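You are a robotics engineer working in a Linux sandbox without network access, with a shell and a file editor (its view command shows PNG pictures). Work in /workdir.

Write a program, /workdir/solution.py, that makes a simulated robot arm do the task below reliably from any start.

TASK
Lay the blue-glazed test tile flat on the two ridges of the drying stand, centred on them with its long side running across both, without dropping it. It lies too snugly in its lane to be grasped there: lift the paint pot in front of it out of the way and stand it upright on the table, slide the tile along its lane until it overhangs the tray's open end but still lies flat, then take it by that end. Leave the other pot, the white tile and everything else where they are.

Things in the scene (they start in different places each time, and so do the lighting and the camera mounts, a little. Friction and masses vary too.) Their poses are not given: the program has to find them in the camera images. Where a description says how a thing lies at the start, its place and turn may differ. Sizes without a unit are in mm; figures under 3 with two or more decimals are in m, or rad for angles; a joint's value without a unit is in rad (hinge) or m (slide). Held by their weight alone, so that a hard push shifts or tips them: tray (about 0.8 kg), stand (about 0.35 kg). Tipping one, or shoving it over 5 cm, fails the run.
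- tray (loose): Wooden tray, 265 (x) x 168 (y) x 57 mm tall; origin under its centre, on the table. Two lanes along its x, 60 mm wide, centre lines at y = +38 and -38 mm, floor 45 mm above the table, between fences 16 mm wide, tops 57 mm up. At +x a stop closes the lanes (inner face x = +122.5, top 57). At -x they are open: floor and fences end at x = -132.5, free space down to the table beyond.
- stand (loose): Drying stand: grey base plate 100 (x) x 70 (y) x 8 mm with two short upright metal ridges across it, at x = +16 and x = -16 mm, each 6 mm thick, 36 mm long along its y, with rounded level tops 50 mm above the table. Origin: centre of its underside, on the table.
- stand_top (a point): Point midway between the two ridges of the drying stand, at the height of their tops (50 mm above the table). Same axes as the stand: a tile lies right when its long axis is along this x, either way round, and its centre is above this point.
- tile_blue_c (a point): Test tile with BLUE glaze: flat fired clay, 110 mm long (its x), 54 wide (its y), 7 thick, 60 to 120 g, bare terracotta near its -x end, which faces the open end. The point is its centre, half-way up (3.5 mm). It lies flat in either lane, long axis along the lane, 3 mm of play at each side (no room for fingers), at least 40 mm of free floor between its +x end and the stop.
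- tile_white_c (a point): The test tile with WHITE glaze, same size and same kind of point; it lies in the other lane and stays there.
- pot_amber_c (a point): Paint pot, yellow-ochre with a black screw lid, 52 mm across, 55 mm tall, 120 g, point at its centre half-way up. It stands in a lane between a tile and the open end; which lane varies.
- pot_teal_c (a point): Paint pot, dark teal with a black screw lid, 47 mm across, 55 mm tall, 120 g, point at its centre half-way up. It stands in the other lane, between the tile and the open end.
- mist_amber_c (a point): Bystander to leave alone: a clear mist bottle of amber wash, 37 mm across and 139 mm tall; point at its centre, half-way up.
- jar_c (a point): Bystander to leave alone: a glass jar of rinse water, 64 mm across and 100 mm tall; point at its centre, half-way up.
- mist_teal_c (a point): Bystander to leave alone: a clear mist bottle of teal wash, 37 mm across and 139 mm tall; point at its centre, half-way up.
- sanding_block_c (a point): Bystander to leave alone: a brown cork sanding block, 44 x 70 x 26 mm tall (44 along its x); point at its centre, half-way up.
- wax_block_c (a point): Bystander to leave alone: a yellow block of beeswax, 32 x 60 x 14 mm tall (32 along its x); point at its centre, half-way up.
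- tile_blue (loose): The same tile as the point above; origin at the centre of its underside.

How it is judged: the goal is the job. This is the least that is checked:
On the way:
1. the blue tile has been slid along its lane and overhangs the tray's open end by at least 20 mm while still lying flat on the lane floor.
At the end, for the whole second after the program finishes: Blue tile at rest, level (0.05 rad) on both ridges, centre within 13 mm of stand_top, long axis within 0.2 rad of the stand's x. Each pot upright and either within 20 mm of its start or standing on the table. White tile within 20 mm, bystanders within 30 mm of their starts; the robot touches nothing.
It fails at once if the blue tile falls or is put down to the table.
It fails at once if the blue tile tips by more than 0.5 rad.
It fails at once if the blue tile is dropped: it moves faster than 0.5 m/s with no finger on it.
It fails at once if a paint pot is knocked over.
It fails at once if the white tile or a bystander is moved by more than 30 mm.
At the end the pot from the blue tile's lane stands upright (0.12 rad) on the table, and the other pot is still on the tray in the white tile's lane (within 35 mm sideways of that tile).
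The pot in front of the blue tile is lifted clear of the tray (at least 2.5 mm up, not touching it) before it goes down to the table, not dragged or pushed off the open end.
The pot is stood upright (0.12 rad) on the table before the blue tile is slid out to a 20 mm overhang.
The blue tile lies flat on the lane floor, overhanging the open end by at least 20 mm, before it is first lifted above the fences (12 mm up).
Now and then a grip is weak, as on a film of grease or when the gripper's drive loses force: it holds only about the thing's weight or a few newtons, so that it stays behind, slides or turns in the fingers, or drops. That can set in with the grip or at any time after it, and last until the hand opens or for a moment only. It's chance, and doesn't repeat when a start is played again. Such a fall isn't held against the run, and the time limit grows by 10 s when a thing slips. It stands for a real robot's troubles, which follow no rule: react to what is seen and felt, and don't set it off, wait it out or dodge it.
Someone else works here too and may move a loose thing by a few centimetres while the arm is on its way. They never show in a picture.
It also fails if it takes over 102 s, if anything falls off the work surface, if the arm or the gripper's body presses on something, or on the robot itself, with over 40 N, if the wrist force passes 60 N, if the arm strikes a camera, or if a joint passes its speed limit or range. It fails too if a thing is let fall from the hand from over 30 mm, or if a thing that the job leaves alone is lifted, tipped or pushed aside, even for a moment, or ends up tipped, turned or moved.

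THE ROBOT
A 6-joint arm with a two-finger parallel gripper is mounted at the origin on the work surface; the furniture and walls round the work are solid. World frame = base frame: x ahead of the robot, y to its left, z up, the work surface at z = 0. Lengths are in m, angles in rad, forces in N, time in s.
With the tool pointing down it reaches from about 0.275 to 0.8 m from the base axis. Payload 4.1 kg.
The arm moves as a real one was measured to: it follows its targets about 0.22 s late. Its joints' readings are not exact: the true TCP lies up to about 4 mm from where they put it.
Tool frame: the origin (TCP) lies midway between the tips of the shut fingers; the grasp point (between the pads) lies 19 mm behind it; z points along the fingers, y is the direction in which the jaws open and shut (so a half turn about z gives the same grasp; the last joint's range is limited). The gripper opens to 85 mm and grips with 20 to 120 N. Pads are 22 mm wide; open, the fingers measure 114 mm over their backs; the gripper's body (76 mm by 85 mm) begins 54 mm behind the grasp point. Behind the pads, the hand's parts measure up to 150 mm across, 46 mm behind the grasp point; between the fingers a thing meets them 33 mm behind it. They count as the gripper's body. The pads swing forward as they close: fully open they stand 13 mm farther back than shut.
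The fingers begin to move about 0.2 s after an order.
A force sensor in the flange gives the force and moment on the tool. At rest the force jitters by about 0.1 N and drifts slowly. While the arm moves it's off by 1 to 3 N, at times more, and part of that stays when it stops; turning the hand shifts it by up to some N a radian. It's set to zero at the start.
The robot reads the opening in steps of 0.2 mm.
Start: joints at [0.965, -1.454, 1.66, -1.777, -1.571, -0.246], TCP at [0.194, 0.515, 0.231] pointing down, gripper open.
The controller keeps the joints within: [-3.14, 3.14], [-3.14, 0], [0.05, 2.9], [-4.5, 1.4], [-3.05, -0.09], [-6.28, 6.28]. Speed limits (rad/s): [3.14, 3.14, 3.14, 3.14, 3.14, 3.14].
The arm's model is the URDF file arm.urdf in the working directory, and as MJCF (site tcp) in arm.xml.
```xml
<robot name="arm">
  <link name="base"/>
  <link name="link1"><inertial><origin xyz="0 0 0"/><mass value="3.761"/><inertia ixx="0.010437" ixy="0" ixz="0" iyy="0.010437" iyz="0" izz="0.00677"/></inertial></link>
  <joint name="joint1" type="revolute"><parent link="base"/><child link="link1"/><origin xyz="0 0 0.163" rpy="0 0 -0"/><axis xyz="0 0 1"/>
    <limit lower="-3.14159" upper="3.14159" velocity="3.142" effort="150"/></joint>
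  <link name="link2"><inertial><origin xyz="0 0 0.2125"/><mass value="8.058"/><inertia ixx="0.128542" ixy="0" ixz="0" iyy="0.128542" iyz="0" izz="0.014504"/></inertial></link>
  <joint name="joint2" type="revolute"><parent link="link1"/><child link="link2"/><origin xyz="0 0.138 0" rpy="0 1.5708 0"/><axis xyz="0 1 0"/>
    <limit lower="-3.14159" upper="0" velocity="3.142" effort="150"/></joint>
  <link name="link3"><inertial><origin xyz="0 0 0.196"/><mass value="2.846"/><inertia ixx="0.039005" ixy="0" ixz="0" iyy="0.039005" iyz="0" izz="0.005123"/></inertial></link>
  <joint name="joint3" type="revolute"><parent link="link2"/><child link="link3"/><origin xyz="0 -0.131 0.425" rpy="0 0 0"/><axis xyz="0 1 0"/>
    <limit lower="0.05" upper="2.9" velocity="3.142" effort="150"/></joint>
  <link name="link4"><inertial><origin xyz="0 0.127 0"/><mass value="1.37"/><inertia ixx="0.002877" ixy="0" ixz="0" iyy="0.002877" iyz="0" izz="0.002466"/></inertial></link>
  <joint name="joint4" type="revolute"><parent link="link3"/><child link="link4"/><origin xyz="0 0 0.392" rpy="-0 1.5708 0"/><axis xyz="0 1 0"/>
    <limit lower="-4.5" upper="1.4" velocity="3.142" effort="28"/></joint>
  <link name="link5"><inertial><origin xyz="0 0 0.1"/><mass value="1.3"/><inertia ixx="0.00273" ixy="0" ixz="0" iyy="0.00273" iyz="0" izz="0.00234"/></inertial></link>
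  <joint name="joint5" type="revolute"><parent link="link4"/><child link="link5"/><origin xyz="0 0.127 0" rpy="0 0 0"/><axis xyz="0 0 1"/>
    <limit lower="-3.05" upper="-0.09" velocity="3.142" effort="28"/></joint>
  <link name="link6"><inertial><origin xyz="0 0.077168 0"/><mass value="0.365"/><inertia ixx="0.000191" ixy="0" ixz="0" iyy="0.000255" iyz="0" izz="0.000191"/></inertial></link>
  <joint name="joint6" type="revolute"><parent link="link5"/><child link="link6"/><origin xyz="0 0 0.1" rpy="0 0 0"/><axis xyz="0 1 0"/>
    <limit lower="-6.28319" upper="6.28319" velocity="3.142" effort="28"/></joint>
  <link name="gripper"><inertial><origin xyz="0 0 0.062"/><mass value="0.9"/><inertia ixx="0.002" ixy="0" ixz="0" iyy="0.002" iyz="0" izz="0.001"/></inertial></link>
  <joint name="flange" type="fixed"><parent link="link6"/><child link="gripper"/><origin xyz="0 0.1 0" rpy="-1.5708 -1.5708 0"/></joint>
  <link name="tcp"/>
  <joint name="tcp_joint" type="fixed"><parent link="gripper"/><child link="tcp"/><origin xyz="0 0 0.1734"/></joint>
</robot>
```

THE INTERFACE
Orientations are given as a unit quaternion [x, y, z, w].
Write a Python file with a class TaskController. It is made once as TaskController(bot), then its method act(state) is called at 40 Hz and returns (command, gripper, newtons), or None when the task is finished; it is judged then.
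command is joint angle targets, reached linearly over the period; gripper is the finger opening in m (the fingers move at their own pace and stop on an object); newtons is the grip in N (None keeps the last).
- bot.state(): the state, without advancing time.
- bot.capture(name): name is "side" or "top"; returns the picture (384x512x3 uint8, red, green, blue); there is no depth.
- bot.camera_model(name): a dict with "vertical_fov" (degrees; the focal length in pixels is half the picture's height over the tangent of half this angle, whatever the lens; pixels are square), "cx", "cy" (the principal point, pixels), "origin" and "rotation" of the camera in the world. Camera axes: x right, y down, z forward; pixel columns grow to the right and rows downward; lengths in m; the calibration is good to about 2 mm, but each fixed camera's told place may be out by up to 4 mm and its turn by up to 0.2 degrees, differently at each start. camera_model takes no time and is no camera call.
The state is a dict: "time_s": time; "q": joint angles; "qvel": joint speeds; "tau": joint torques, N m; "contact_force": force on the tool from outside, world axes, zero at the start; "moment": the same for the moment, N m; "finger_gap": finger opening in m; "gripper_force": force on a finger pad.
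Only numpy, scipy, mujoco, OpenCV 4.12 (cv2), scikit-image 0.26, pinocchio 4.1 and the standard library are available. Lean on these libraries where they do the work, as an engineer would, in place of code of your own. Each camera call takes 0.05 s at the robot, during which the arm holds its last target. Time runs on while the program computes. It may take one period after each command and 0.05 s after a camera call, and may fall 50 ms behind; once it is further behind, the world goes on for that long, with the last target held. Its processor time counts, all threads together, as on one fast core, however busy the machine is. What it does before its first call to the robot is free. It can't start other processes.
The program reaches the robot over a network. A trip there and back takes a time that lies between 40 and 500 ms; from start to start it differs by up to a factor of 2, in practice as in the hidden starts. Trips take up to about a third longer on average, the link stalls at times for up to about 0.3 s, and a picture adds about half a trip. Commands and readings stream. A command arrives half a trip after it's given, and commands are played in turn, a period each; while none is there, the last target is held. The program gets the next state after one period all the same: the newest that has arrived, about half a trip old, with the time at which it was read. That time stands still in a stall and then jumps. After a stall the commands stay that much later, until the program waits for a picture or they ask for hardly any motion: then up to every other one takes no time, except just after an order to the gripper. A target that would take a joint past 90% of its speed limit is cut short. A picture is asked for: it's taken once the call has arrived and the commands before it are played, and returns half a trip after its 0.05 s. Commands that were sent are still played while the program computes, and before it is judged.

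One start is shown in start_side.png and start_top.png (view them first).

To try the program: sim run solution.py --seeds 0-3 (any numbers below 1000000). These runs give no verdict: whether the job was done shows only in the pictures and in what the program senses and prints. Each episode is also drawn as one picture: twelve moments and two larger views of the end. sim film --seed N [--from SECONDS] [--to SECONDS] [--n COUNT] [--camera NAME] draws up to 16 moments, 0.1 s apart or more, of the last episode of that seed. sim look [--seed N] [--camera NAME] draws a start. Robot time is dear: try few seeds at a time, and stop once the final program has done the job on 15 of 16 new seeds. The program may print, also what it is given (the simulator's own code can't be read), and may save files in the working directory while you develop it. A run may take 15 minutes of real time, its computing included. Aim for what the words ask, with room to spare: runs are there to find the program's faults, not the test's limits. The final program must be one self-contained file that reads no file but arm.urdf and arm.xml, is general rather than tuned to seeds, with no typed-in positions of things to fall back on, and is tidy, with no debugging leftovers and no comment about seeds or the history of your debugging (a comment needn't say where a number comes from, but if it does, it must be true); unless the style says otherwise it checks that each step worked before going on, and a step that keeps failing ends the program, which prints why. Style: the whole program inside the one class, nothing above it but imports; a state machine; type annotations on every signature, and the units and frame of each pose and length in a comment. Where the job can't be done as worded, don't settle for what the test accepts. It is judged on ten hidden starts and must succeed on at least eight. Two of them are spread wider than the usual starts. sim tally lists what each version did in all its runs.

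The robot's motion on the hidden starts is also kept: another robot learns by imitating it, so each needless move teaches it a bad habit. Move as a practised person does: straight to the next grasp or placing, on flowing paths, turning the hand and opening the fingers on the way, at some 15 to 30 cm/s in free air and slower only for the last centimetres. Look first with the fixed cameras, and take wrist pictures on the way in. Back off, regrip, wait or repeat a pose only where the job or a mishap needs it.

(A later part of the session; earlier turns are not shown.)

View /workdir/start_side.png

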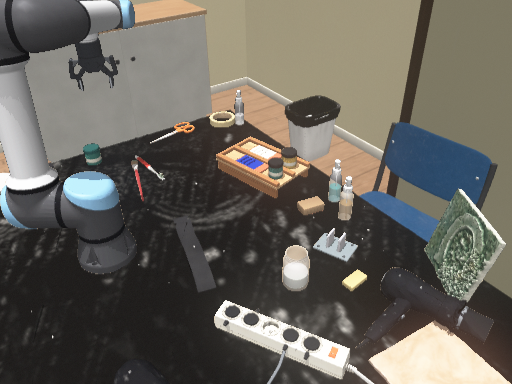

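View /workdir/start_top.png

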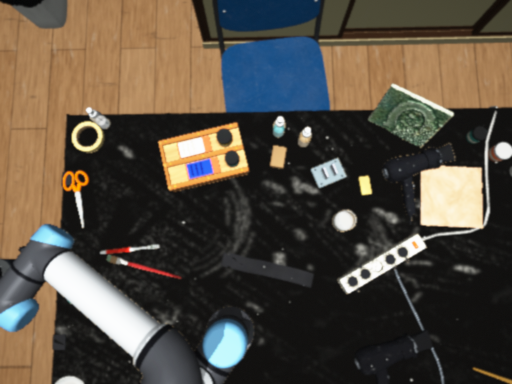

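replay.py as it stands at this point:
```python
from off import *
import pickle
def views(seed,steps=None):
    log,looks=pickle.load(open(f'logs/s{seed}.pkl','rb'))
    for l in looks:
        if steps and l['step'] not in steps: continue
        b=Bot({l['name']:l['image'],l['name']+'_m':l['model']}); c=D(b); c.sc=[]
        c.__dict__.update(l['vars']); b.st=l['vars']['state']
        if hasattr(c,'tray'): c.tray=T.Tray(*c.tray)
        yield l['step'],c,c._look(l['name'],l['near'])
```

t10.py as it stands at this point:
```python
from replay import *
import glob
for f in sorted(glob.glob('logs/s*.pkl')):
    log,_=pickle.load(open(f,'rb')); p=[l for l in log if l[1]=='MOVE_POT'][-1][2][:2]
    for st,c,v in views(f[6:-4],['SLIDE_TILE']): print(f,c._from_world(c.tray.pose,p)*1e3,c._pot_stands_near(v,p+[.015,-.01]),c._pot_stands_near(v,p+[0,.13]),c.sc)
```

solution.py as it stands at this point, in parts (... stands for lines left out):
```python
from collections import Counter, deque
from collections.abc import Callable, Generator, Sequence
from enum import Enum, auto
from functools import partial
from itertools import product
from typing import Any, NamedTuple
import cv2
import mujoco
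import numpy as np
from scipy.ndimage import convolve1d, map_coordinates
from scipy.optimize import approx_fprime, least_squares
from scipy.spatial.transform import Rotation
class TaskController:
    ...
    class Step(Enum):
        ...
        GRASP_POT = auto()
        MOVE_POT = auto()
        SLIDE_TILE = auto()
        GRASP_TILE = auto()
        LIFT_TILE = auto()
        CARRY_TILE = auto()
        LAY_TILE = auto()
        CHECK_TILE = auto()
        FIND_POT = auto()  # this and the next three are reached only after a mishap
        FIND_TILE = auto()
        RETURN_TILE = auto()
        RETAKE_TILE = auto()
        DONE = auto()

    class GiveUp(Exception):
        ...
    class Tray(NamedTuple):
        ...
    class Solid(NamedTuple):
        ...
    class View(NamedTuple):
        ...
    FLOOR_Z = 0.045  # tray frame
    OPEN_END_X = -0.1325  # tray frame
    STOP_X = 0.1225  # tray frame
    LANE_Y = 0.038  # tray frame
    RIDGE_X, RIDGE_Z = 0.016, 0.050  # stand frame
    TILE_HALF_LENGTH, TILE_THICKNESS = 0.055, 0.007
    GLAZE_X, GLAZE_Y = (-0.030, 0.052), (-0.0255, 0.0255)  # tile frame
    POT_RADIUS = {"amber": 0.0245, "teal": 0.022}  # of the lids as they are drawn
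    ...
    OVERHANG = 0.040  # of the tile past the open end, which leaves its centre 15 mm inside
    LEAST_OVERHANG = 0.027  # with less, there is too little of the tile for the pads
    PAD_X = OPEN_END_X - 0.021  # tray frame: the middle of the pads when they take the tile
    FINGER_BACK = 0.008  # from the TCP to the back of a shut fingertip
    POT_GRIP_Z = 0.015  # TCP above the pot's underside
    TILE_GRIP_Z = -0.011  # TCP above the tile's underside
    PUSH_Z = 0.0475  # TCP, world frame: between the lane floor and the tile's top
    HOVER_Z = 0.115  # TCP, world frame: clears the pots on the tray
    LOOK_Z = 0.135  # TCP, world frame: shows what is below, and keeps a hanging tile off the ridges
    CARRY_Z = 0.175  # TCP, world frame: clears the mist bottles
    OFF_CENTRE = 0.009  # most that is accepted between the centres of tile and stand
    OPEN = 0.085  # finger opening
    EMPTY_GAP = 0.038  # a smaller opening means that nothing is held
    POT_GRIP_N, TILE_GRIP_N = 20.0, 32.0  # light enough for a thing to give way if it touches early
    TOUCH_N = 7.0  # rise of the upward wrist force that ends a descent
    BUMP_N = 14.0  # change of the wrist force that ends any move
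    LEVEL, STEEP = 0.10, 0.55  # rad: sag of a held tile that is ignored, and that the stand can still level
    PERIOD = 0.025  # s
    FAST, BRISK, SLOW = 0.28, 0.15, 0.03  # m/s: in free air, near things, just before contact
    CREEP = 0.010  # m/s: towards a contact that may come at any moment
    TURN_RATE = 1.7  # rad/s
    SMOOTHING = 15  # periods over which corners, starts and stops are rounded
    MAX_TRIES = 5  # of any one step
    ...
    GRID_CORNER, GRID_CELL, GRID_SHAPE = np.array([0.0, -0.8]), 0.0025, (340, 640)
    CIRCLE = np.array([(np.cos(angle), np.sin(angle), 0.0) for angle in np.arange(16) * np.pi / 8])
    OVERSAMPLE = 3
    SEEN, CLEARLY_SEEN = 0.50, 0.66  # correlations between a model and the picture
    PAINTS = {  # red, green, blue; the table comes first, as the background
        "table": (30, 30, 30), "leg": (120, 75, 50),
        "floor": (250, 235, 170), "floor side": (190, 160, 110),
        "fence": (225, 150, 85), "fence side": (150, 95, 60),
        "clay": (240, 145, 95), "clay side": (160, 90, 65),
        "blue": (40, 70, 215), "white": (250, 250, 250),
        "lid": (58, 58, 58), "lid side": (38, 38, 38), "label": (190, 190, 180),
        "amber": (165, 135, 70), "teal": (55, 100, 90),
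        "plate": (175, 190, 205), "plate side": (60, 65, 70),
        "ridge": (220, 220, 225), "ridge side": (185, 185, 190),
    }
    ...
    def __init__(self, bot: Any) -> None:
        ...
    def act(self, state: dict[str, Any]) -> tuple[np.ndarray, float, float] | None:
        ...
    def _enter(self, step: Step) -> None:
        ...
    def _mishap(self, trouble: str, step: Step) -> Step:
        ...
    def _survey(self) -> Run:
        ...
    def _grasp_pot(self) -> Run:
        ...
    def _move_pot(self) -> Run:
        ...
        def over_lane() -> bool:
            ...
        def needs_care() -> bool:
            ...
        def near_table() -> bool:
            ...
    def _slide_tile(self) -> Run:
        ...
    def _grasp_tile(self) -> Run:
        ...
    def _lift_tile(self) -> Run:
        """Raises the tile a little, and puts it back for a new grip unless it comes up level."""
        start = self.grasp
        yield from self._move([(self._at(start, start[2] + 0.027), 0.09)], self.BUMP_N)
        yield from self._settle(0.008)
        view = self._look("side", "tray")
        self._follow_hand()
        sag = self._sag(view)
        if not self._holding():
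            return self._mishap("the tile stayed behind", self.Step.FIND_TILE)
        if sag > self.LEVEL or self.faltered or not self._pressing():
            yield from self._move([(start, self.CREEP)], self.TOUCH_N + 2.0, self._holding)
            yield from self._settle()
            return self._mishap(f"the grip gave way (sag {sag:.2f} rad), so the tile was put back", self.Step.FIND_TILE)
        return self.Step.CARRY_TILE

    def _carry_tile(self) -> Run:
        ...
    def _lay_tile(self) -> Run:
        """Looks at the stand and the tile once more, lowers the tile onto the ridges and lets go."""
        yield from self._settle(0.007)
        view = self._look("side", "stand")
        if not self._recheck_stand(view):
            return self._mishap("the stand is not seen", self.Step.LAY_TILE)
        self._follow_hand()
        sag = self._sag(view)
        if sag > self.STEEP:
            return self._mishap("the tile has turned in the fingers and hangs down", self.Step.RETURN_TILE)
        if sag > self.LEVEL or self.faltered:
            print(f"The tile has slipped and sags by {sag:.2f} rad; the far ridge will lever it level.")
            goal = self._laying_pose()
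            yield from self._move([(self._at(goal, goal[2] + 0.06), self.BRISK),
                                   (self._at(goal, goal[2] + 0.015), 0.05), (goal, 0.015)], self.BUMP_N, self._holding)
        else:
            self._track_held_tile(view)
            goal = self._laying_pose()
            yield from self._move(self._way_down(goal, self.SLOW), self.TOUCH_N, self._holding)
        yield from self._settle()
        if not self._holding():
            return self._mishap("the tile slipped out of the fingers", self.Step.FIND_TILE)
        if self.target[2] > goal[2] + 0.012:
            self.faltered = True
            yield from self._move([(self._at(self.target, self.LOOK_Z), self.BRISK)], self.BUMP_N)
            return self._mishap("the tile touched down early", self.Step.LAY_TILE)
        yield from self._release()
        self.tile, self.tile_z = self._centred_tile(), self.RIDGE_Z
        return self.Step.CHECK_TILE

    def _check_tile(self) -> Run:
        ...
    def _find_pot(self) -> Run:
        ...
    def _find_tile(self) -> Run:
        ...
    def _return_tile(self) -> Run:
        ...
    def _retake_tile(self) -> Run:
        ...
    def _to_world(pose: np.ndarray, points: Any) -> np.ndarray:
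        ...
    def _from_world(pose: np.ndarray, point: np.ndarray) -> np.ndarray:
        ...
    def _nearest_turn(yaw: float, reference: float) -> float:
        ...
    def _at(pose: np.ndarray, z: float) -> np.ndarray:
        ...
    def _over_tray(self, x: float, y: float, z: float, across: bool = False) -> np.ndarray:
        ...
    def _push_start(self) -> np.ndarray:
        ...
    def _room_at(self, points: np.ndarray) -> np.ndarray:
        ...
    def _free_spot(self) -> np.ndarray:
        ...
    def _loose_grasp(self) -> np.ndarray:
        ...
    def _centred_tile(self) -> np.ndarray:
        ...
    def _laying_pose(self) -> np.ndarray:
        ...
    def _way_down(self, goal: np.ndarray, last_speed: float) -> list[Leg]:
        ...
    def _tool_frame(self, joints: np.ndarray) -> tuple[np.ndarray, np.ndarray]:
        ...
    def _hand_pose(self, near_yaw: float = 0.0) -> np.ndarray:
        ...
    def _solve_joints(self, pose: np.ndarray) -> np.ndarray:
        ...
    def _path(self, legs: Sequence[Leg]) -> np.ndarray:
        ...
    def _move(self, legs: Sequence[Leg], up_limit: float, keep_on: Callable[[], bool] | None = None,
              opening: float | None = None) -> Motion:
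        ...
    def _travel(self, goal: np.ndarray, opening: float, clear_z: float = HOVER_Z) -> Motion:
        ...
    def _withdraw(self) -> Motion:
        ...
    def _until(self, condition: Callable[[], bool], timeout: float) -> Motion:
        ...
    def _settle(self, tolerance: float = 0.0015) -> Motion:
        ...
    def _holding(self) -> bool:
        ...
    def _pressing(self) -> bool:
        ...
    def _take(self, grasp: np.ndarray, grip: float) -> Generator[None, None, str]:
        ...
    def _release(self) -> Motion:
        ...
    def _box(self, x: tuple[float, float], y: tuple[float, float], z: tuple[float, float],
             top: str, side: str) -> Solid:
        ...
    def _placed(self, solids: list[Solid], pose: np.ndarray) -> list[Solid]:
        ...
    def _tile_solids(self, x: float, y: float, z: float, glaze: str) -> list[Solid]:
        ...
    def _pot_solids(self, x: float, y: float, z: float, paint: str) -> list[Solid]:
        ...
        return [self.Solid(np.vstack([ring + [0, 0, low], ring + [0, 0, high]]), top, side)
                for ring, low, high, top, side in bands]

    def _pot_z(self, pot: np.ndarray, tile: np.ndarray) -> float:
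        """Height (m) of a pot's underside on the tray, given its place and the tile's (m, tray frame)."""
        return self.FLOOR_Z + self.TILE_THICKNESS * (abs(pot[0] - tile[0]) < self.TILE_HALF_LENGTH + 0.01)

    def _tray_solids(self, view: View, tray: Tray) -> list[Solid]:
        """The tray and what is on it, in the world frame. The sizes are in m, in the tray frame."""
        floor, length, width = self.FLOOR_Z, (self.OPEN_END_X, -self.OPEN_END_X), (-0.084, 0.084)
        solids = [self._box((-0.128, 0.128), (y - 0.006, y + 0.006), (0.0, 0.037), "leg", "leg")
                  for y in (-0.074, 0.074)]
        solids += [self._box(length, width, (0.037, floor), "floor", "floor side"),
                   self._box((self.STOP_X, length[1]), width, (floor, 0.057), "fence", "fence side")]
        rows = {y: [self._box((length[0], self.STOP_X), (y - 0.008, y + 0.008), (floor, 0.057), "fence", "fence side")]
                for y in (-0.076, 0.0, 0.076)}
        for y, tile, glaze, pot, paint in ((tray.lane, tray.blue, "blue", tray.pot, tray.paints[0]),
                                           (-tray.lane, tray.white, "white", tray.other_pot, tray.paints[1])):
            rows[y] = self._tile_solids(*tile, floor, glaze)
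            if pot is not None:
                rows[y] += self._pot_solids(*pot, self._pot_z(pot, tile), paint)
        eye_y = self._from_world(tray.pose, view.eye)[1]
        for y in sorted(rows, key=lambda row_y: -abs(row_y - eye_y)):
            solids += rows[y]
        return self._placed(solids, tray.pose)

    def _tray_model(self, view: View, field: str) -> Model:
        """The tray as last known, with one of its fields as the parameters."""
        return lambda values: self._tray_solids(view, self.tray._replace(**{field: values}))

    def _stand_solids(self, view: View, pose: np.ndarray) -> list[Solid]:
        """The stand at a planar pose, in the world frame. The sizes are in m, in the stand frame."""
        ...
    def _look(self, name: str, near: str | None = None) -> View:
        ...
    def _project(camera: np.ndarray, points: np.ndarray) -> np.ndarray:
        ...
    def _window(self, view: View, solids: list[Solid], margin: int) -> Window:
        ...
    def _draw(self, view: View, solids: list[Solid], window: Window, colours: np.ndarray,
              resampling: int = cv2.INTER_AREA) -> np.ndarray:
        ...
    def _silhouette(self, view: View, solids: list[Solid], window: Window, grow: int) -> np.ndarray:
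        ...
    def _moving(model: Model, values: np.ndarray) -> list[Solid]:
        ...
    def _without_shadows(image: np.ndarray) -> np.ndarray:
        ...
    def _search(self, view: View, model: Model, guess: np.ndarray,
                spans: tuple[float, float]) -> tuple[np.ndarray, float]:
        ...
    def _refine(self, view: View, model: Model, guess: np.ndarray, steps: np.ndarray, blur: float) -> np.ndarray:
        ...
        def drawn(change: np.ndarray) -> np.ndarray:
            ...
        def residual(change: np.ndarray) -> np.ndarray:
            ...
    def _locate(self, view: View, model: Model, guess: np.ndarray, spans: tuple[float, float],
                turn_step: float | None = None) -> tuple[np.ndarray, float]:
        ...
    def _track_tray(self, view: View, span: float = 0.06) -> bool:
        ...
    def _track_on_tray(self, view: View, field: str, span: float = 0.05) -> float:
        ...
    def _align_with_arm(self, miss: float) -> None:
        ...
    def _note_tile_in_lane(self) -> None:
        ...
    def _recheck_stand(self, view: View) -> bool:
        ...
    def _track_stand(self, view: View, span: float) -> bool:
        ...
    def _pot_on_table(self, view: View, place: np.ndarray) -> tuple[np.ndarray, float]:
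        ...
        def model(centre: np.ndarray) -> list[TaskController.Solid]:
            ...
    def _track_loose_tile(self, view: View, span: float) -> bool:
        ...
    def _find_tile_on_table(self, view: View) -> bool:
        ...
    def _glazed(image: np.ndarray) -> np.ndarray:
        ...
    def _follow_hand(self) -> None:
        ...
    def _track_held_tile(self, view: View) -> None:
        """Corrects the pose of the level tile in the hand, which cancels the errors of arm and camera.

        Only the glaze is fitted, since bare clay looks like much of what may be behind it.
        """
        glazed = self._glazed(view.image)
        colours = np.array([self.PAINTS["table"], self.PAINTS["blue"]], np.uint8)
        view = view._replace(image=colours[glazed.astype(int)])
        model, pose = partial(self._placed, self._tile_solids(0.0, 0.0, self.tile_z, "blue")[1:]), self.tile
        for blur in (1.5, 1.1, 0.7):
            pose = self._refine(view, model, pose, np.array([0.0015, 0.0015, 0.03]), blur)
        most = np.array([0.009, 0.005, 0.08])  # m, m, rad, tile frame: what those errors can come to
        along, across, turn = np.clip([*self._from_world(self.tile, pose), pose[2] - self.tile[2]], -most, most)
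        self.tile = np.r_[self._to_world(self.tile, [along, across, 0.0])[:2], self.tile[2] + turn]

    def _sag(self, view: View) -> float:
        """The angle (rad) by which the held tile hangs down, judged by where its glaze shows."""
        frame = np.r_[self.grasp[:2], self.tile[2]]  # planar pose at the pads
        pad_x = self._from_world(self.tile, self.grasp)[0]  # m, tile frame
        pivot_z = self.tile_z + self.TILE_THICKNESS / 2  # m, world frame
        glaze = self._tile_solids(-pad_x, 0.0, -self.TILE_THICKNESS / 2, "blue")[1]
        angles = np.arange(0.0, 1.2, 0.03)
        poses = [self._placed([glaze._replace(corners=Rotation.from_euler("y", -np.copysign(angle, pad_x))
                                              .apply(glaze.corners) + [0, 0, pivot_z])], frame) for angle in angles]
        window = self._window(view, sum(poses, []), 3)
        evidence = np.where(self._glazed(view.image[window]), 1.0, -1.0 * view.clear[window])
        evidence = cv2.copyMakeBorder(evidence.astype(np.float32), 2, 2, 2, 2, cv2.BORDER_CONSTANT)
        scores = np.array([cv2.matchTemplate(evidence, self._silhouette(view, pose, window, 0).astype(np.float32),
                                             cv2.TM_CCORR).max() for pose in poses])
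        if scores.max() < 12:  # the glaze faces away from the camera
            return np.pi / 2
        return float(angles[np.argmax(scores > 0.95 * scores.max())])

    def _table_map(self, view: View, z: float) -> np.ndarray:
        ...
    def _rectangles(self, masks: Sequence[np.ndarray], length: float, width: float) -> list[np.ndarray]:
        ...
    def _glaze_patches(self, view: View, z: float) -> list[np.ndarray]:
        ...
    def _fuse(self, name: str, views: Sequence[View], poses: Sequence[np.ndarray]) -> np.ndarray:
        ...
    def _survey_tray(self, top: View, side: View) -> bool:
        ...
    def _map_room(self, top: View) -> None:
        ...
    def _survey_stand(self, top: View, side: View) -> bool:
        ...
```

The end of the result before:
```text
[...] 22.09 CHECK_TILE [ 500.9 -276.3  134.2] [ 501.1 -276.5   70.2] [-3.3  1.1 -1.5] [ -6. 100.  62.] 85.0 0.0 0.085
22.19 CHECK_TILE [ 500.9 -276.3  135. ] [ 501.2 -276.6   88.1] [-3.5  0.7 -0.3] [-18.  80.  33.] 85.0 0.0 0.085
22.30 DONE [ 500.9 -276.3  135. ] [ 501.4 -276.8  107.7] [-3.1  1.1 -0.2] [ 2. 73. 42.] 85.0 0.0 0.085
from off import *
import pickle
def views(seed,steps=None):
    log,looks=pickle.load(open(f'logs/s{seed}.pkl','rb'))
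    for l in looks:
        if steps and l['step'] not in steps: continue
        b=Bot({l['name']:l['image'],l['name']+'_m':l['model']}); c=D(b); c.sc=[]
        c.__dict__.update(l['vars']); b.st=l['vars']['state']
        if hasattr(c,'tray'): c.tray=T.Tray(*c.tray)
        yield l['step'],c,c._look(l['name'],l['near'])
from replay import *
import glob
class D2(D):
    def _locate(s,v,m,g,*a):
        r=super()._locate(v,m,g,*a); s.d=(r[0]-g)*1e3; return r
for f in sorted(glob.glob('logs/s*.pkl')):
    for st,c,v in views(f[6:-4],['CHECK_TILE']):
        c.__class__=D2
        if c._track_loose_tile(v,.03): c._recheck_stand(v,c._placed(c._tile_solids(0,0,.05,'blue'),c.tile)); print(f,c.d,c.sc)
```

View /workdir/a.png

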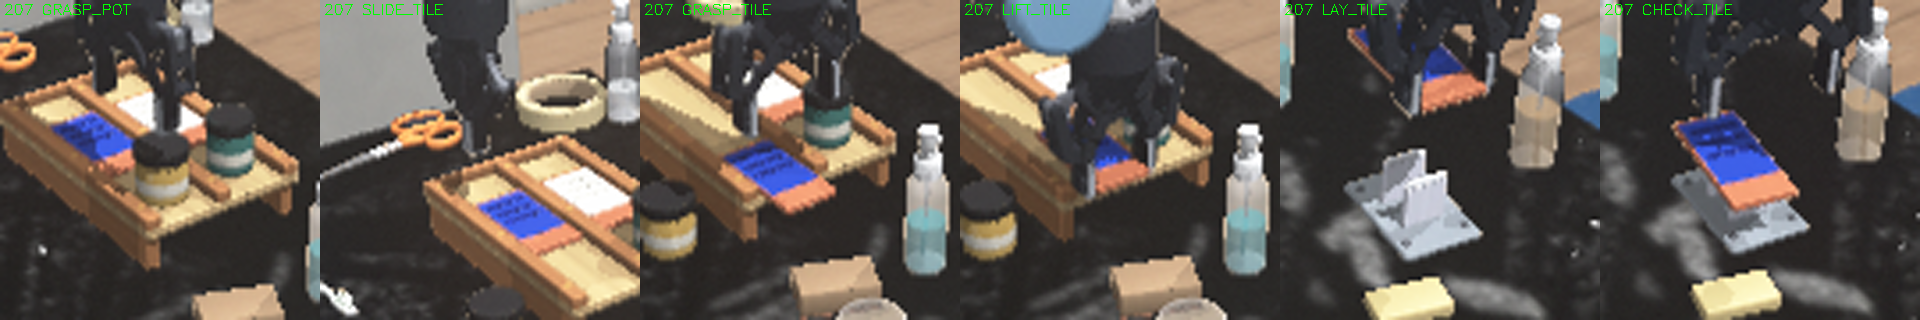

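```bash
cd /workdir && cat > t15.py <<'P'
from replay import *
import glob,inspect,textwrap,solution
src=textwrap.dedent(inspect.getsource(solution.TaskController._sag)).replace("if scores.max() < 12","self.curve=scores\n    if scores.max() < 12").replace("view: View","view")
ns=dict(vars(solution)); exec(src,ns)
for f in sorted(glob.glob('logs/s*.pkl')):
    for st,c,v in views(f[6:-4],['LIFT_TILE','LAY_TILE','CHECK_TILE']):
        if st=='CHECK_TILE':
            c._track_loose_tile(v,.03); print('      final err (tile frame)',np.round(c._from_world(c._centred_tile(),c.tile)*1e3,1)); continue
        c._follow_hand(); s=ns['_sag'](c,v); x=''
        if st=='LAY_TILE':
            t=c.tile.copy(); c._track_held_tile(v); x=np.round(c._from_world(t,c.tile)*1e3,1)
        print(f[6:-4],st[:4],'%.2f'%s,c.curve[:14].astype(int),x)
P
python t15.py
```

```text
0 LIFT 0.00 [145 147 146 139 133 127 120 114 107  98  91  81  73  63] 
0 LAY_ 0.03 [104 110 104 104  93  82  71  60  49  41  33  27  20  13] [1.5 0.1]
      final err (tile frame) [1.  0.8]
1 LIFT 0.00 [79 77 80 71 73 67 65 54 44 35 22 12  1  1] 
1 LIFT 0.00 [84 84 84 80 74 75 70 57 47 39 25 14  3  2] 
1 LAY_ 0.00 [114 113 114 115 115 115 111 111 104 100  92  85  75  69] [5.2 2.8]
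      final err (tile frame) [-1.4 -0.6]
100 LIFT 0.00 [90 90 89 89 85 83 81 77 73 69 65 59 53 44] 
100 LIFT 0.00 [92 94 94 93 90 87 84 79 75 68 61 54 50 43] 
100 LAY_ 0.00 [182 190 185 174 173 155 134 116  95  82  66  56  43  21] [0.3 2.5]
      final err (tile frame) [2.6 1.1]
101 LIFT 0.03 [36 39 37 37 37 35 31 27 25 26 24 23 22 20] 
101 LAY_ 0.00 [96 96 96 96 93 92 91 88 84 81 77 72 67 61] [6.  1.5]
      final err (tile frame) [-0.8 -0.9]
102 LIFT 0.03 [72 79 80 78 72 66 65 64 66 64 61 53 48 45] 
102 LAY_ 0.03 [85 90 92 87 73 61 50 40 35 30 27 21 17  9] [ 1.5 -1.4]
      final err (tile frame) [1.4 1.2]
103 LIFT 0.24 [-2 11 28 40 51 62 74 85 93 91 85 78 77 65] 
103 LIFT 0.00 [93 90 93 82 82 77 71 61 48 38 28 25 13 10] 
103 LAY_ 0.00 [152 157 142 121  98  72  52  36  21   8   0 -10 -15 -25] [ 8.5 -1.1]
      final err (tile frame) [2.8 3. ]
104 LIFT 0.00 [116 116 112 114 110 109 106 105 100  94  91  87  81  74] 
104 LAY_ 0.00 [93 91 92 89 86 83 78 75 76 76 73 71 67 60] [5.2 0.8]
      final err (tile frame) [1.  1.1]
105 LIFT 0.03 [38 41 37 40 38 34 32 30 29 28 28 28 22 22] 
105 LAY_ 0.03 [ 93 103  97  97  80  66  54  42  34  26  19  13   7   2] [ 3.1 -0.1]
      final err (tile frame) [3.  0.6]
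106 LIFT 0.06 [59 62 64 66 66 63 62 61 61 62 62 59 56 53] 
106 LAY_ 0.00 [111 111 110 109 107 106 104 103 101  99  93  90  87  81] [4.5 2.5]
      final err (tile frame) [-1.8 -1.4]
107 LIFT 0.06 [52 57 61 57 51 48 44 41 34 28 24 21 14 11] 
107 LAY_ 0.00 [216 222 217 205 183 159 137 114  95  79  65  49  35  26] [ 2.2 -0.3]
      final err (tile frame) [ 3.4 -0.8]
11 LIFT 0.00 [152 154 150 144 135 129 120 111 102  92  84  75  64  56] 
11 LAY_ 0.00 [176 173 170 169 168 167 165 164 161 159 156 148 135 126] [5.6 2.8]
      final err (tile frame) [6.2 1.3]
12 LIFT 0.00 [103 106 101 102  99  94  91  90  85  78  73  64  61  52] 
12 LAY_ 0.00 [127 128 129 127 125 124 121 119 113 107 104  99  91  88] [7.4 4.5]
      final err (tile frame) [ 7.7 -7.3]
12 LIFT 0.00 [286 290 287 282 287 290 285 282 287 289 287 283 277 273] 
12 LAY_ 0.00 [296 292 298 298 291 296 300 296 290 287 281 276 272 266] [1.9 4.7]
      final err (tile frame) [-1.3  1. ]
14 LIFT 0.03 [73 79 76 73 69 66 59 49 43 32 23 14  8  3] 
14 LAY_ 0.00 [171 171 153 125 106  84  69  56  45  35  24  14   4  -6] [ 5.6 -2.3]
      final err (tile frame) [2.3 1.3]
2 LIFT 0.00 [119 123 121 117 110 108 101 101 100  96  92  86  81  77] 
2 LIFT 0.00 [116 118 118 115 110 104  99 100  99  94  89  86  79  76] 
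2 LAY_ 0.00 [208 186 185 184 183 184 185 184 185 183 161 152 138 125] [8.6 3.3]
      final err (tile frame) [ 0.  -2.2]
207 LIFT 0.09 [42 42 41 43 45 44 43 44 44 45 43 41 41 40] 
207 LAY_ 0.03 [68 74 73 70 71 69 65 64 63 65 65 66 63 60] [ 4.  -3.7]
      final err (tile frame) [-0.5  8.6]
3 LIFT 0.24 [16 19 23 27 29 32 36 39 42 43 39 37 34 28] 
3 LAY_ 0.51 [25 25 25 25 27 27 27 29 29 30 32 33 34 34] [-4.3  5. ]
      final err (tile frame) [3.4 0.5]
4 LIFT 0.00 [109 107 108 108 106 102 100  94  89  83  74  69  64  56] 
4 LAY_ 0.00 [117 117 117 117 117 113 113 111 110 107 103  99  96  92] [5.7 4.4]
      final err (tile frame) [ 1.5 -0.2]
5 LIFT 0.00 [99 98 97 96 97 91 85 82 78 72 67 63 57 50] 
5 LAY_ 0.00 [188 189 188 185 182 177 172 167 162 158 156 152 146 136] [6.4 2.3]
      final err (tile frame) [-2.2  0.3]
6 LIFT 0.27 [43 43 48 52 51 52 53 51 53 57 52 47 42 40] 
6 LAY_ 1.57 [0 0 0 0 0 0 0 0 0 0 0 0 0 0] [3.4 5. ]
6 LIFT 0.03 [66 70 66 63 60 58 56 54 53 52 51 47 44 41] 
6 LAY_ 0.03 [65 70 67 58 48 44 41 37 33 30 25 23 18 14] [ 4.7 -2.5]
      final err (tile frame) [-1.3  1.2]
7 LIFT 0.21 [36 38 41 42 48 47 48 51 52 51 48 45 44 39] 
7 LAY_ 1.57 [  0  -1  -1  -2  -2  -3  -4  -4  -4  -5  -5  -6  -8 -11] [ 4.3 -5. ]
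7 LIFT 0.00 [75 76 74 72 69 67 68 67 64 60 58 55 52 48] 
7 LAY_ 0.03 [107 109 113 103  84  65  51  40  29  17   6  -9 -21 -27] [ 1.9 -1.7]
      final err (tile frame) [3.  0.4]
```

```bash
cd /workdir && cat > t16.py <<'P'
from replay import *
import glob
from functools import partial
def xy(s,view,grow=0):
    glazed = s._glazed(view.image)
    colours = np.array([s.PAINTS["table"], s.PAINTS["blue"]], np.uint8)
    clear=view.clear
    if grow:
        clear=(cv2.erode(clear.astype(np.uint8),np.ones((2*grow+1,)*2))>0)|glazed
    view = view._replace(image=colours[glazed.astype(int)],clear=clear)
    g=s._tile_solids(0.0, 0.0, s.tile_z, "blue")[1:]
    model=lambda p:s._placed(g,np.r_[p,s.tile[2]]); p=s.tile[:2]
    for blur in (1.5,1.1,.7): p=s._refine(view,model,p,np.array([.0015,.0015]),blur)
    most=np.array([.009,.005]); a=np.clip(s._from_world(s.tile,p),-most,most)
    return np.r_[s._to_world(s.tile,[*a,0])[:2],s.tile[2]]
R=[]
for f in sorted(glob.glob('logs/s*.pkl')):
    seed=f[6:-4]
    if seed in('3',): continue
    log,_=pickle.load(open(f,'rb'))
    V=list(views(seed,['LAY_TILE','CHECK_TILE']))
    (_,c,v),(_,c2,v2)=V[-2:]
    c2._track_loose_tile(v2,.03); hand=c2.target[[0,1,3]]
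    truth=np.r_[c2._from_world(hand,c2.tile),c2.tile[2]-hand[2]]
    c._follow_hand(); h=c.grasp[[0,1,3]]; t0=c.tile.copy()
    ests=[t0,xy(c,v),xy(c,v,1)]; c._track_held_tile(v); ests.append(c.tile)
    row=[]
    for e in ests:
        d=truth-np.r_[c._from_world(h,e),e[2]-h[2]]; d[2]=(d[2]+np.pi/2)%np.pi-np.pi/2; row.append(d*1e3)
    R.append(row); print(seed.rjust(4),*[np.round(r,1) for r in row])
R=np.array(R); print('none, xy, xy-grow, current'); print(np.sqrt((R**2).mean(0))); print(np.linalg.norm(R[...,:2],axis=2).max(0))
P
python t16.py
```

```text
   0 [-0.5  4.3 -8.1] [-1.   2.4 -8.1] [-0.7  2.8 -8.1] [-0.5  2.8  6.8]
   1 [ 1.3 -3.7 -8.7] [-1.5  1.7 -8.7] [-1.3  1.8 -8.7] [ -1.5   1.6 -18.2]
 100 [-3.6  2.9 -2.1] [-1.4  2.7 -2.1] [-1.4  2.7 -2.1] [-1.1  2.6  1.7]
 101 [  0.6  -5.2 -20.8] [ -1.    0.8 -20.8] [ -1.1   0.8 -20.8] [-0.9  0.8  2.4]
 102 [ 0.2  2.9 11.5] [-1.6  1.2 11.5] [-1.6 -0.1 11.5] [-1.2  1.4 11.7]
 103 [  2.  -11.2  -2.8] [ 2.4 -2.8 -2.8] [ 2.4 -2.8 -2.8] [  3.1  -2.7 -29.1]
 104 [  -1.8    6.2 -106.3] [  -4.1    1.1 -106.3] [  -3.1    0.9 -106.3] [ -1.1   1.  -58.8]
 105 [-0.7  6.1 34.7] [-0.   3.4 34.7] [ 0.1  2.3 34.7] [-0.7  3.  -4.9]
 106 [  1.2  -2.6 -71.8] [ -1.8   1.7 -71.8] [ -2.    1.7 -71.8] [ -1.3   1.9 -23.5]
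 107 [ -1.3  -5.6 -54.1] [ -0.2  -3.6 -54.1] [ -0.1  -3.4 -54.1] [ -1.   -3.4 -17.4]
  11 [ -1.3   6.2 -60.3] [ -1.1   0.6 -60.3] [ -1.4   0.6 -60.3] [ 1.5  0.6 19.7]
  12 [-5.7  0.6  3. ] [-1.3 -1.3  3. ] [-1.5 -1.4  3. ] [ -0.9  -1.4 -29.6]
  14 [ -1.1  -7.9 -55.4] [  1.9  -2.2 -55.4] [  1.8  -2.5 -55.4] [  1.2  -2.3 -32.1]
   2 [ 0.4 -8.1 -1.4] [-2.7  0.9 -1.4] [-2.4  0.1 -1.4] [ -2.9   0.6 -19.4]
 207 [ 4.8 -2.8 10.4] [-0.2  0.1 10.4] [-0.2 -0.4 10.4] [  8.5   1.2 -69.6]
   4 [ -2.7   6.4 -35.9] [  2.    1.  -35.9] [  1.7   0.9 -35.9] [ 1.6  0.8 13.3]
   5 [ -2.1   4.3 -40.9] [ -1.2  -2.1 -40.9] [  0.7  -2.  -40.9] [ 0.2 -2.1 10.7]
   6 [  1.3   3.5 -18.2] [ -1.4  -0.6 -18.2] [ -2.   -1.8 -18.2] [-1.2 -1.3 -1.9]
   7 [ 1.4  4.9 -4.7] [-1.1  3.3 -4.7] [-0.6  3.5 -4.7] [-0.4  3.  -0.1]
none, xy, xy-grow, current
[[ 2.3  5.6 40.7]
 [ 1.7  2.  40.7]
 [ 1.6  2.  40.7]
 [ 2.4  2.  26.7]]
[11.4  4.2  3.7  8.6]
```

```bash
cd /workdir && python - <<'P'
s=open('t16.py').read()
s=s.replace("def xy(s,view,grow=0):","def xy(s,view,k=0,grow=0):").replace("""    model=lambda p:s._placed(g,np.r_[p,s.tile[2]]); p=s.tile[:2]
    for blur in (1.5,1.1,.7): p=s._refine(view,model,p,np.array([.0015,.0015]),blur)
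""","""    p=s.tile.copy()
    if k:
        for blur in (1.5,1.1): p=s._refine(view,partial(s._placed,g),p,np.array([.0015,.0015,.03]),blur)
    yaw=s.tile[2]+k*np.clip(p[2]-s.tile[2],-.08,.08)
    model=lambda p:s._placed(g,np.r_[p,yaw]); p=s.tile[:2]
    for blur in (1.5,1.1,.7): p=s._refine(view,model,p,np.array([.0015,.0015]),blur)
""").replace("[:2],s.tile[2]]","[:2],yaw]").replace("xy(c,v,1)]","xy(c,v,.5)]").replace("print(seed.rjust(4),","print(seed.rjust(4),'%.1f'%(c.state['finger_gap']*1e3),")
open('t16.py','w').write(s)
P
python t16.py
```

```text
   0 52.4 [-0.5  4.3 -8.1] [-1.   2.4 -8.1] [-1.   2.8 -0.7] [-0.5  2.8  6.8]
   1 52.4 [ 1.3 -3.7 -8.7] [-1.5  1.7 -8.7] [ -1.4   1.7 -16.2] [ -1.5   1.6 -18.2]
 100 53.0 [-3.6  2.9 -2.1] [-1.4  2.7 -2.1] [-1.2  2.6 -1.7] [-1.1  2.6  1.7]
 101 53.0 [  0.6  -5.2 -20.8] [ -1.    0.8 -20.8] [ -0.8   1.1 -12.2] [-0.9  0.8  2.4]
 102 53.0 [ 0.2  2.9 11.5] [-1.6  1.2 11.5] [-1.4  1.4 11.6] [-1.2  1.4 11.7]
 103 53.0 [  2.  -11.2  -2.8] [ 2.4 -2.8 -2.8] [ 2.6 -2.8 -4.4] [  3.1  -2.7 -29.1]
 104 53.7 [  -1.8    6.2 -106.3] [  -4.1    1.1 -106.3] [ -2.7   1.  -82.5] [ -1.1   1.  -58.8]
 105 53.2 [-0.7  6.1 34.7] [-0.   3.4 34.7] [-0.7  3.4 18.5] [-0.7  3.  -4.9]
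 106 53.5 [  1.2  -2.6 -71.8] [ -1.8   1.7 -71.8] [ -1.6   1.8 -59. ] [ -1.3   1.9 -23.5]
 107 53.5 [ -1.3  -5.6 -54.1] [ -0.2  -3.6 -54.1] [ -0.7  -3.6 -35.7] [ -1.   -3.4 -17.4]
  11 52.4 [ -1.3   6.2 -60.3] [ -1.1   0.6 -60.3] [  0.3   0.5 -21. ] [ 1.5  0.6 19.7]
  12 53.0 [-5.7  0.6  3. ] [-1.3 -1.3  3. ] [ -1.4  -1.5 -14.8] [ -0.9  -1.4 -29.6]
  14 53.2 [ -1.1  -7.9 -55.4] [  1.9  -2.2 -55.4] [  1.8  -2.5 -38.9] [  1.2  -2.3 -32.1]
   2 52.4 [ 0.4 -8.1 -1.4] [-2.7  0.9 -1.4] [ -2.8   0.7 -12.6] [ -2.9   0.6 -19.4]
 207 52.8 [ 4.8 -2.8 10.4] [-0.2  0.1 10.4] [ -0.1  -0.5 -29.6] [  8.5   1.2 -69.6]
   4 52.4 [ -2.7   6.4 -35.9] [  2.    1.  -35.9] [  1.8   1.  -12. ] [ 1.6  0.8 13.3]
   5 52.4 [ -2.1   4.3 -40.9] [ -1.2  -2.1 -40.9] [  0.2  -1.9 -20.6] [ 0.2 -2.1 10.7]
   6 53.0 [  1.3   3.5 -18.2] [ -1.4  -0.6 -18.2] [ -1.   -0.4 -11.1] [-1.2 -1.3 -1.9]
   7 53.0 [ 1.4  4.9 -4.7] [-1.1  3.3 -4.7] [-0.8  3.3 -2.4] [-0.4  3.  -0.1]
none, xy, xy-grow, current
[[ 2.3  5.6 40.7]
 [ 1.7  2.  40.7]
 [ 1.5  2.1 29.4]
 [ 2.4  2.  26.7]]
[11.4  4.2  3.8  8.6]
```

```bash
cd /workdir && python - <<'P'
s=open('solution.py').read()
def rep(a,b):
    global s
    assert s.count(a)==1,(s.count(a),a)
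    s=s.replace(a,b)
a=s.index("        model, pose = partial(self._placed, self._tile_solids(0.0, 0.0, self.tile_z"); b=s.index("    def _sag(")
s=s[:a]+'''        glaze, steps = self._tile_solids(0.0, 0.0, self.tile_z, "blue")[1:], np.array([0.0015, 0.0015, 0.03])
        pose, centre = self.tile, self.tile[:2]
        for blur in (1.5, 1.1):
            pose = self._refine(view, partial(self._placed, glaze), pose, steps, blur)
        # The hand hides part of the glaze, so the turn is trusted by half and the place is fitted anew.
        yaw = self.tile[2] + np.clip(pose[2] - self.tile[2], -0.08, 0.08) / 2
        for blur in (1.5, 1.1, 0.7):
            centre = self._refine(view, lambda xy: self._placed(glaze, np.r_[xy, yaw]), centre, steps[:2], blur)
        most = np.array([0.009, 0.005])  # m, tile frame: what the errors of arm and camera can come to
        shift = np.clip(self._from_world(self.tile, centre), -most, most)
        self.tile = np.r_[self._to_world(self.tile, [*shift, 0.0])[:2], yaw]

'''+s[b:]
rep("np.argmax(scores > 0.95 * scores.max())","np.argmax(scores > 0.95 * scores.max() - 2)")
rep("""        if sag > self.LEVEL or self.faltered or not self._pressing():
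""","""        # A slight sag that a new grip does not cure is left for the stand to level.
        if sag > self.LEVEL * min(self.tries[self.step], 2) or self.faltered or not self._pressing():
""")
open('solution.py','w').write(s)
P
awk 'length>120' solution.py; sed -i 's/^src=.*/src=textwrap.dedent(inspect.getsource(solution.TaskController._sag)).replace("if scores.max() < 12","self.curve=scores\\n    if scores.max() < 12").replace("view: View","view")/' t15.py; python t15.py | grep -v final | cut -c1-14 | paste - - - - - -; python t16.py | tail -6; sim run solution.py --seeds 300-307
```

```text
0 LIFT 0.00 [1	0 LAY_ 0.00 [1	1 LIFT 0.00 [7	1 LIFT 0.00 [8	1 LAY_ 0.00 [1	100 LIFT 0.00 
100 LIFT 0.00 	100 LAY_ 0.00 	101 LIFT 0.00 	101 LAY_ 0.00 	102 LIFT 0.03 	102 LAY_ 0.03 
103 LIFT 0.24 	103 LIFT 0.00 	103 LAY_ 0.00 	104 LIFT 0.00 	104 LAY_ 0.00 	105 LIFT 0.00 
105 LAY_ 0.03 	106 LIFT 0.03 	106 LAY_ 0.00 	107 LIFT 0.03 	107 LAY_ 0.00 	11 LIFT 0.00 [
11 LAY_ 0.00 [	12 LIFT 0.00 [	12 LAY_ 0.00 [	12 LIFT 0.00 [	12 LAY_ 0.00 [	14 LIFT 0.03 [
14 LAY_ 0.00 [	2 LIFT 0.00 [1	2 LIFT 0.00 [1	2 LAY_ 0.00 [2	207 LIFT 0.00 	207 LAY_ 0.03 
3 LIFT 0.21 [1	3 LAY_ 0.51 [2	4 LIFT 0.00 [1	4 LAY_ 0.00 [1	5 LIFT 0.00 [9	5 LAY_ 0.00 [1
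6 LIFT 0.18 [4	6 LAY_ 1.57 [0	6 LIFT 0.00 [6	6 LAY_ 0.00 [6	7 LIFT 0.12 [3	7 LAY_ 1.57 [ 
7 LIFT 0.00 [7	7 LAY_ 0.00 [1				
none, xy, xy-grow, current
[[ 2.3  5.6 40.7]
 [ 1.7  2.  40.7]
 [ 1.5  2.1 29.4]
 [ 1.5  2.1 29.4]]
[11.4  4.2  3.8  3.8]
seed 300: ran (33.05 s, 0.52 s of it while the program computed)
  peaks (forces smoothed over 0.04 s; joint_speed as a share of its limit): {'wrist_N': 14.43, 'joint_speed': 0.6}
  printed:
    19.7 s, LIFT_TILE: the grip gave way (sag 0.03 rad), so the tile was put back.
    The tile has slipped and sags by 0.18 rad; the far ridge will lever it level.
    The tile lies on the stand, 2.3 mm and 0.012 rad off.
seed 301: ran (24.64 s, 0.62 s of it while the program computed)
  peaks (forces smoothed over 0.04 s; joint_speed as a share of its limit): {'wrist_N': 3.3, 'joint_speed': 0.48}
  printed:
    The tile lies on the stand, 0.5 mm and 0.040 rad off.
seed 302: ran (27.77 s, 0.68 s of it while the program computed)
  peaks (forces smoothed over 0.04 s; joint_speed as a share of its limit): {'wrist_N': 4.02, 'joint_speed': 0.47}
  printed:
    7.5 s, MOVE_POT: the grip on the pot gave way, so it was put back.
    The tile lies on the stand, 2.7 mm and 0.011 rad off.
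seed 303: ran (23.37 s, 0.6 s of it while the program computed)
  peaks (forces smoothed over 0.04 s; joint_speed as a share of its limit): {'wrist_N': 5.48, 'joint_speed': 0.62}
  printed:
    The tile lies on the stand, 2.5 mm and 0.032 rad off.
seed 304: ran (23.95 s, 0.59 s of it while the program computed)
  peaks (forces smoothed over 0.04 s; joint_speed as a share of its limit): {'wrist_N': 4.4, 'joint_speed': 0.46}
  printed:
    The tile lies on the stand, 1.2 mm and 0.029 rad off.
seed 305: ran (25.07 s, 0.69 s of it while the program computed)
  peaks (forces smoothed over 0.04 s; joint_speed as a share of its limit): {'wrist_N': 4.14, 'joint_speed': 0.47}
  printed:
    The tile lies on the stand, 3.0 mm and 0.003 rad off.
seed 306: ran (23.72 s, 0.55 s of it while the program computed)
  peaks (forces smoothed over 0.04 s; joint_speed as a share of its limit): {'wrist_N': 4.33, 'joint_speed': 0.47}
  printed:
    The tile lies on the stand, 1.9 mm and 0.003 rad off.
seed 307: ran (23.31 s, 0.62 s of it while the program computed)
  peaks (forces smoothed over 0.04 s; joint_speed as a share of its limit): {'wrist_N': 4.9, 'joint_speed': 0.46}
  printed:
    The tile lies on the stand, 3.3 mm and 0.013 rad off.
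seed 300 drawn, picture: /workdir/pics/film_92_300.png
seed 301 drawn, picture: /workdir/pics/film_92_301.png
seed 302 drawn, picture: /workdir/pics/film_92_302.png
seed 303 drawn, picture: /workdir/pics/film_92_303.png
seed 304 drawn, picture: /workdir/pics/film_92_304.png
seed 305 drawn, picture: /workdir/pics/film_92_305.png
seed 306 drawn, picture: /workdir/pics/film_92_306.png
seed 307 drawn, picture: /workdir/pics/film_92_307.png
8 run
```

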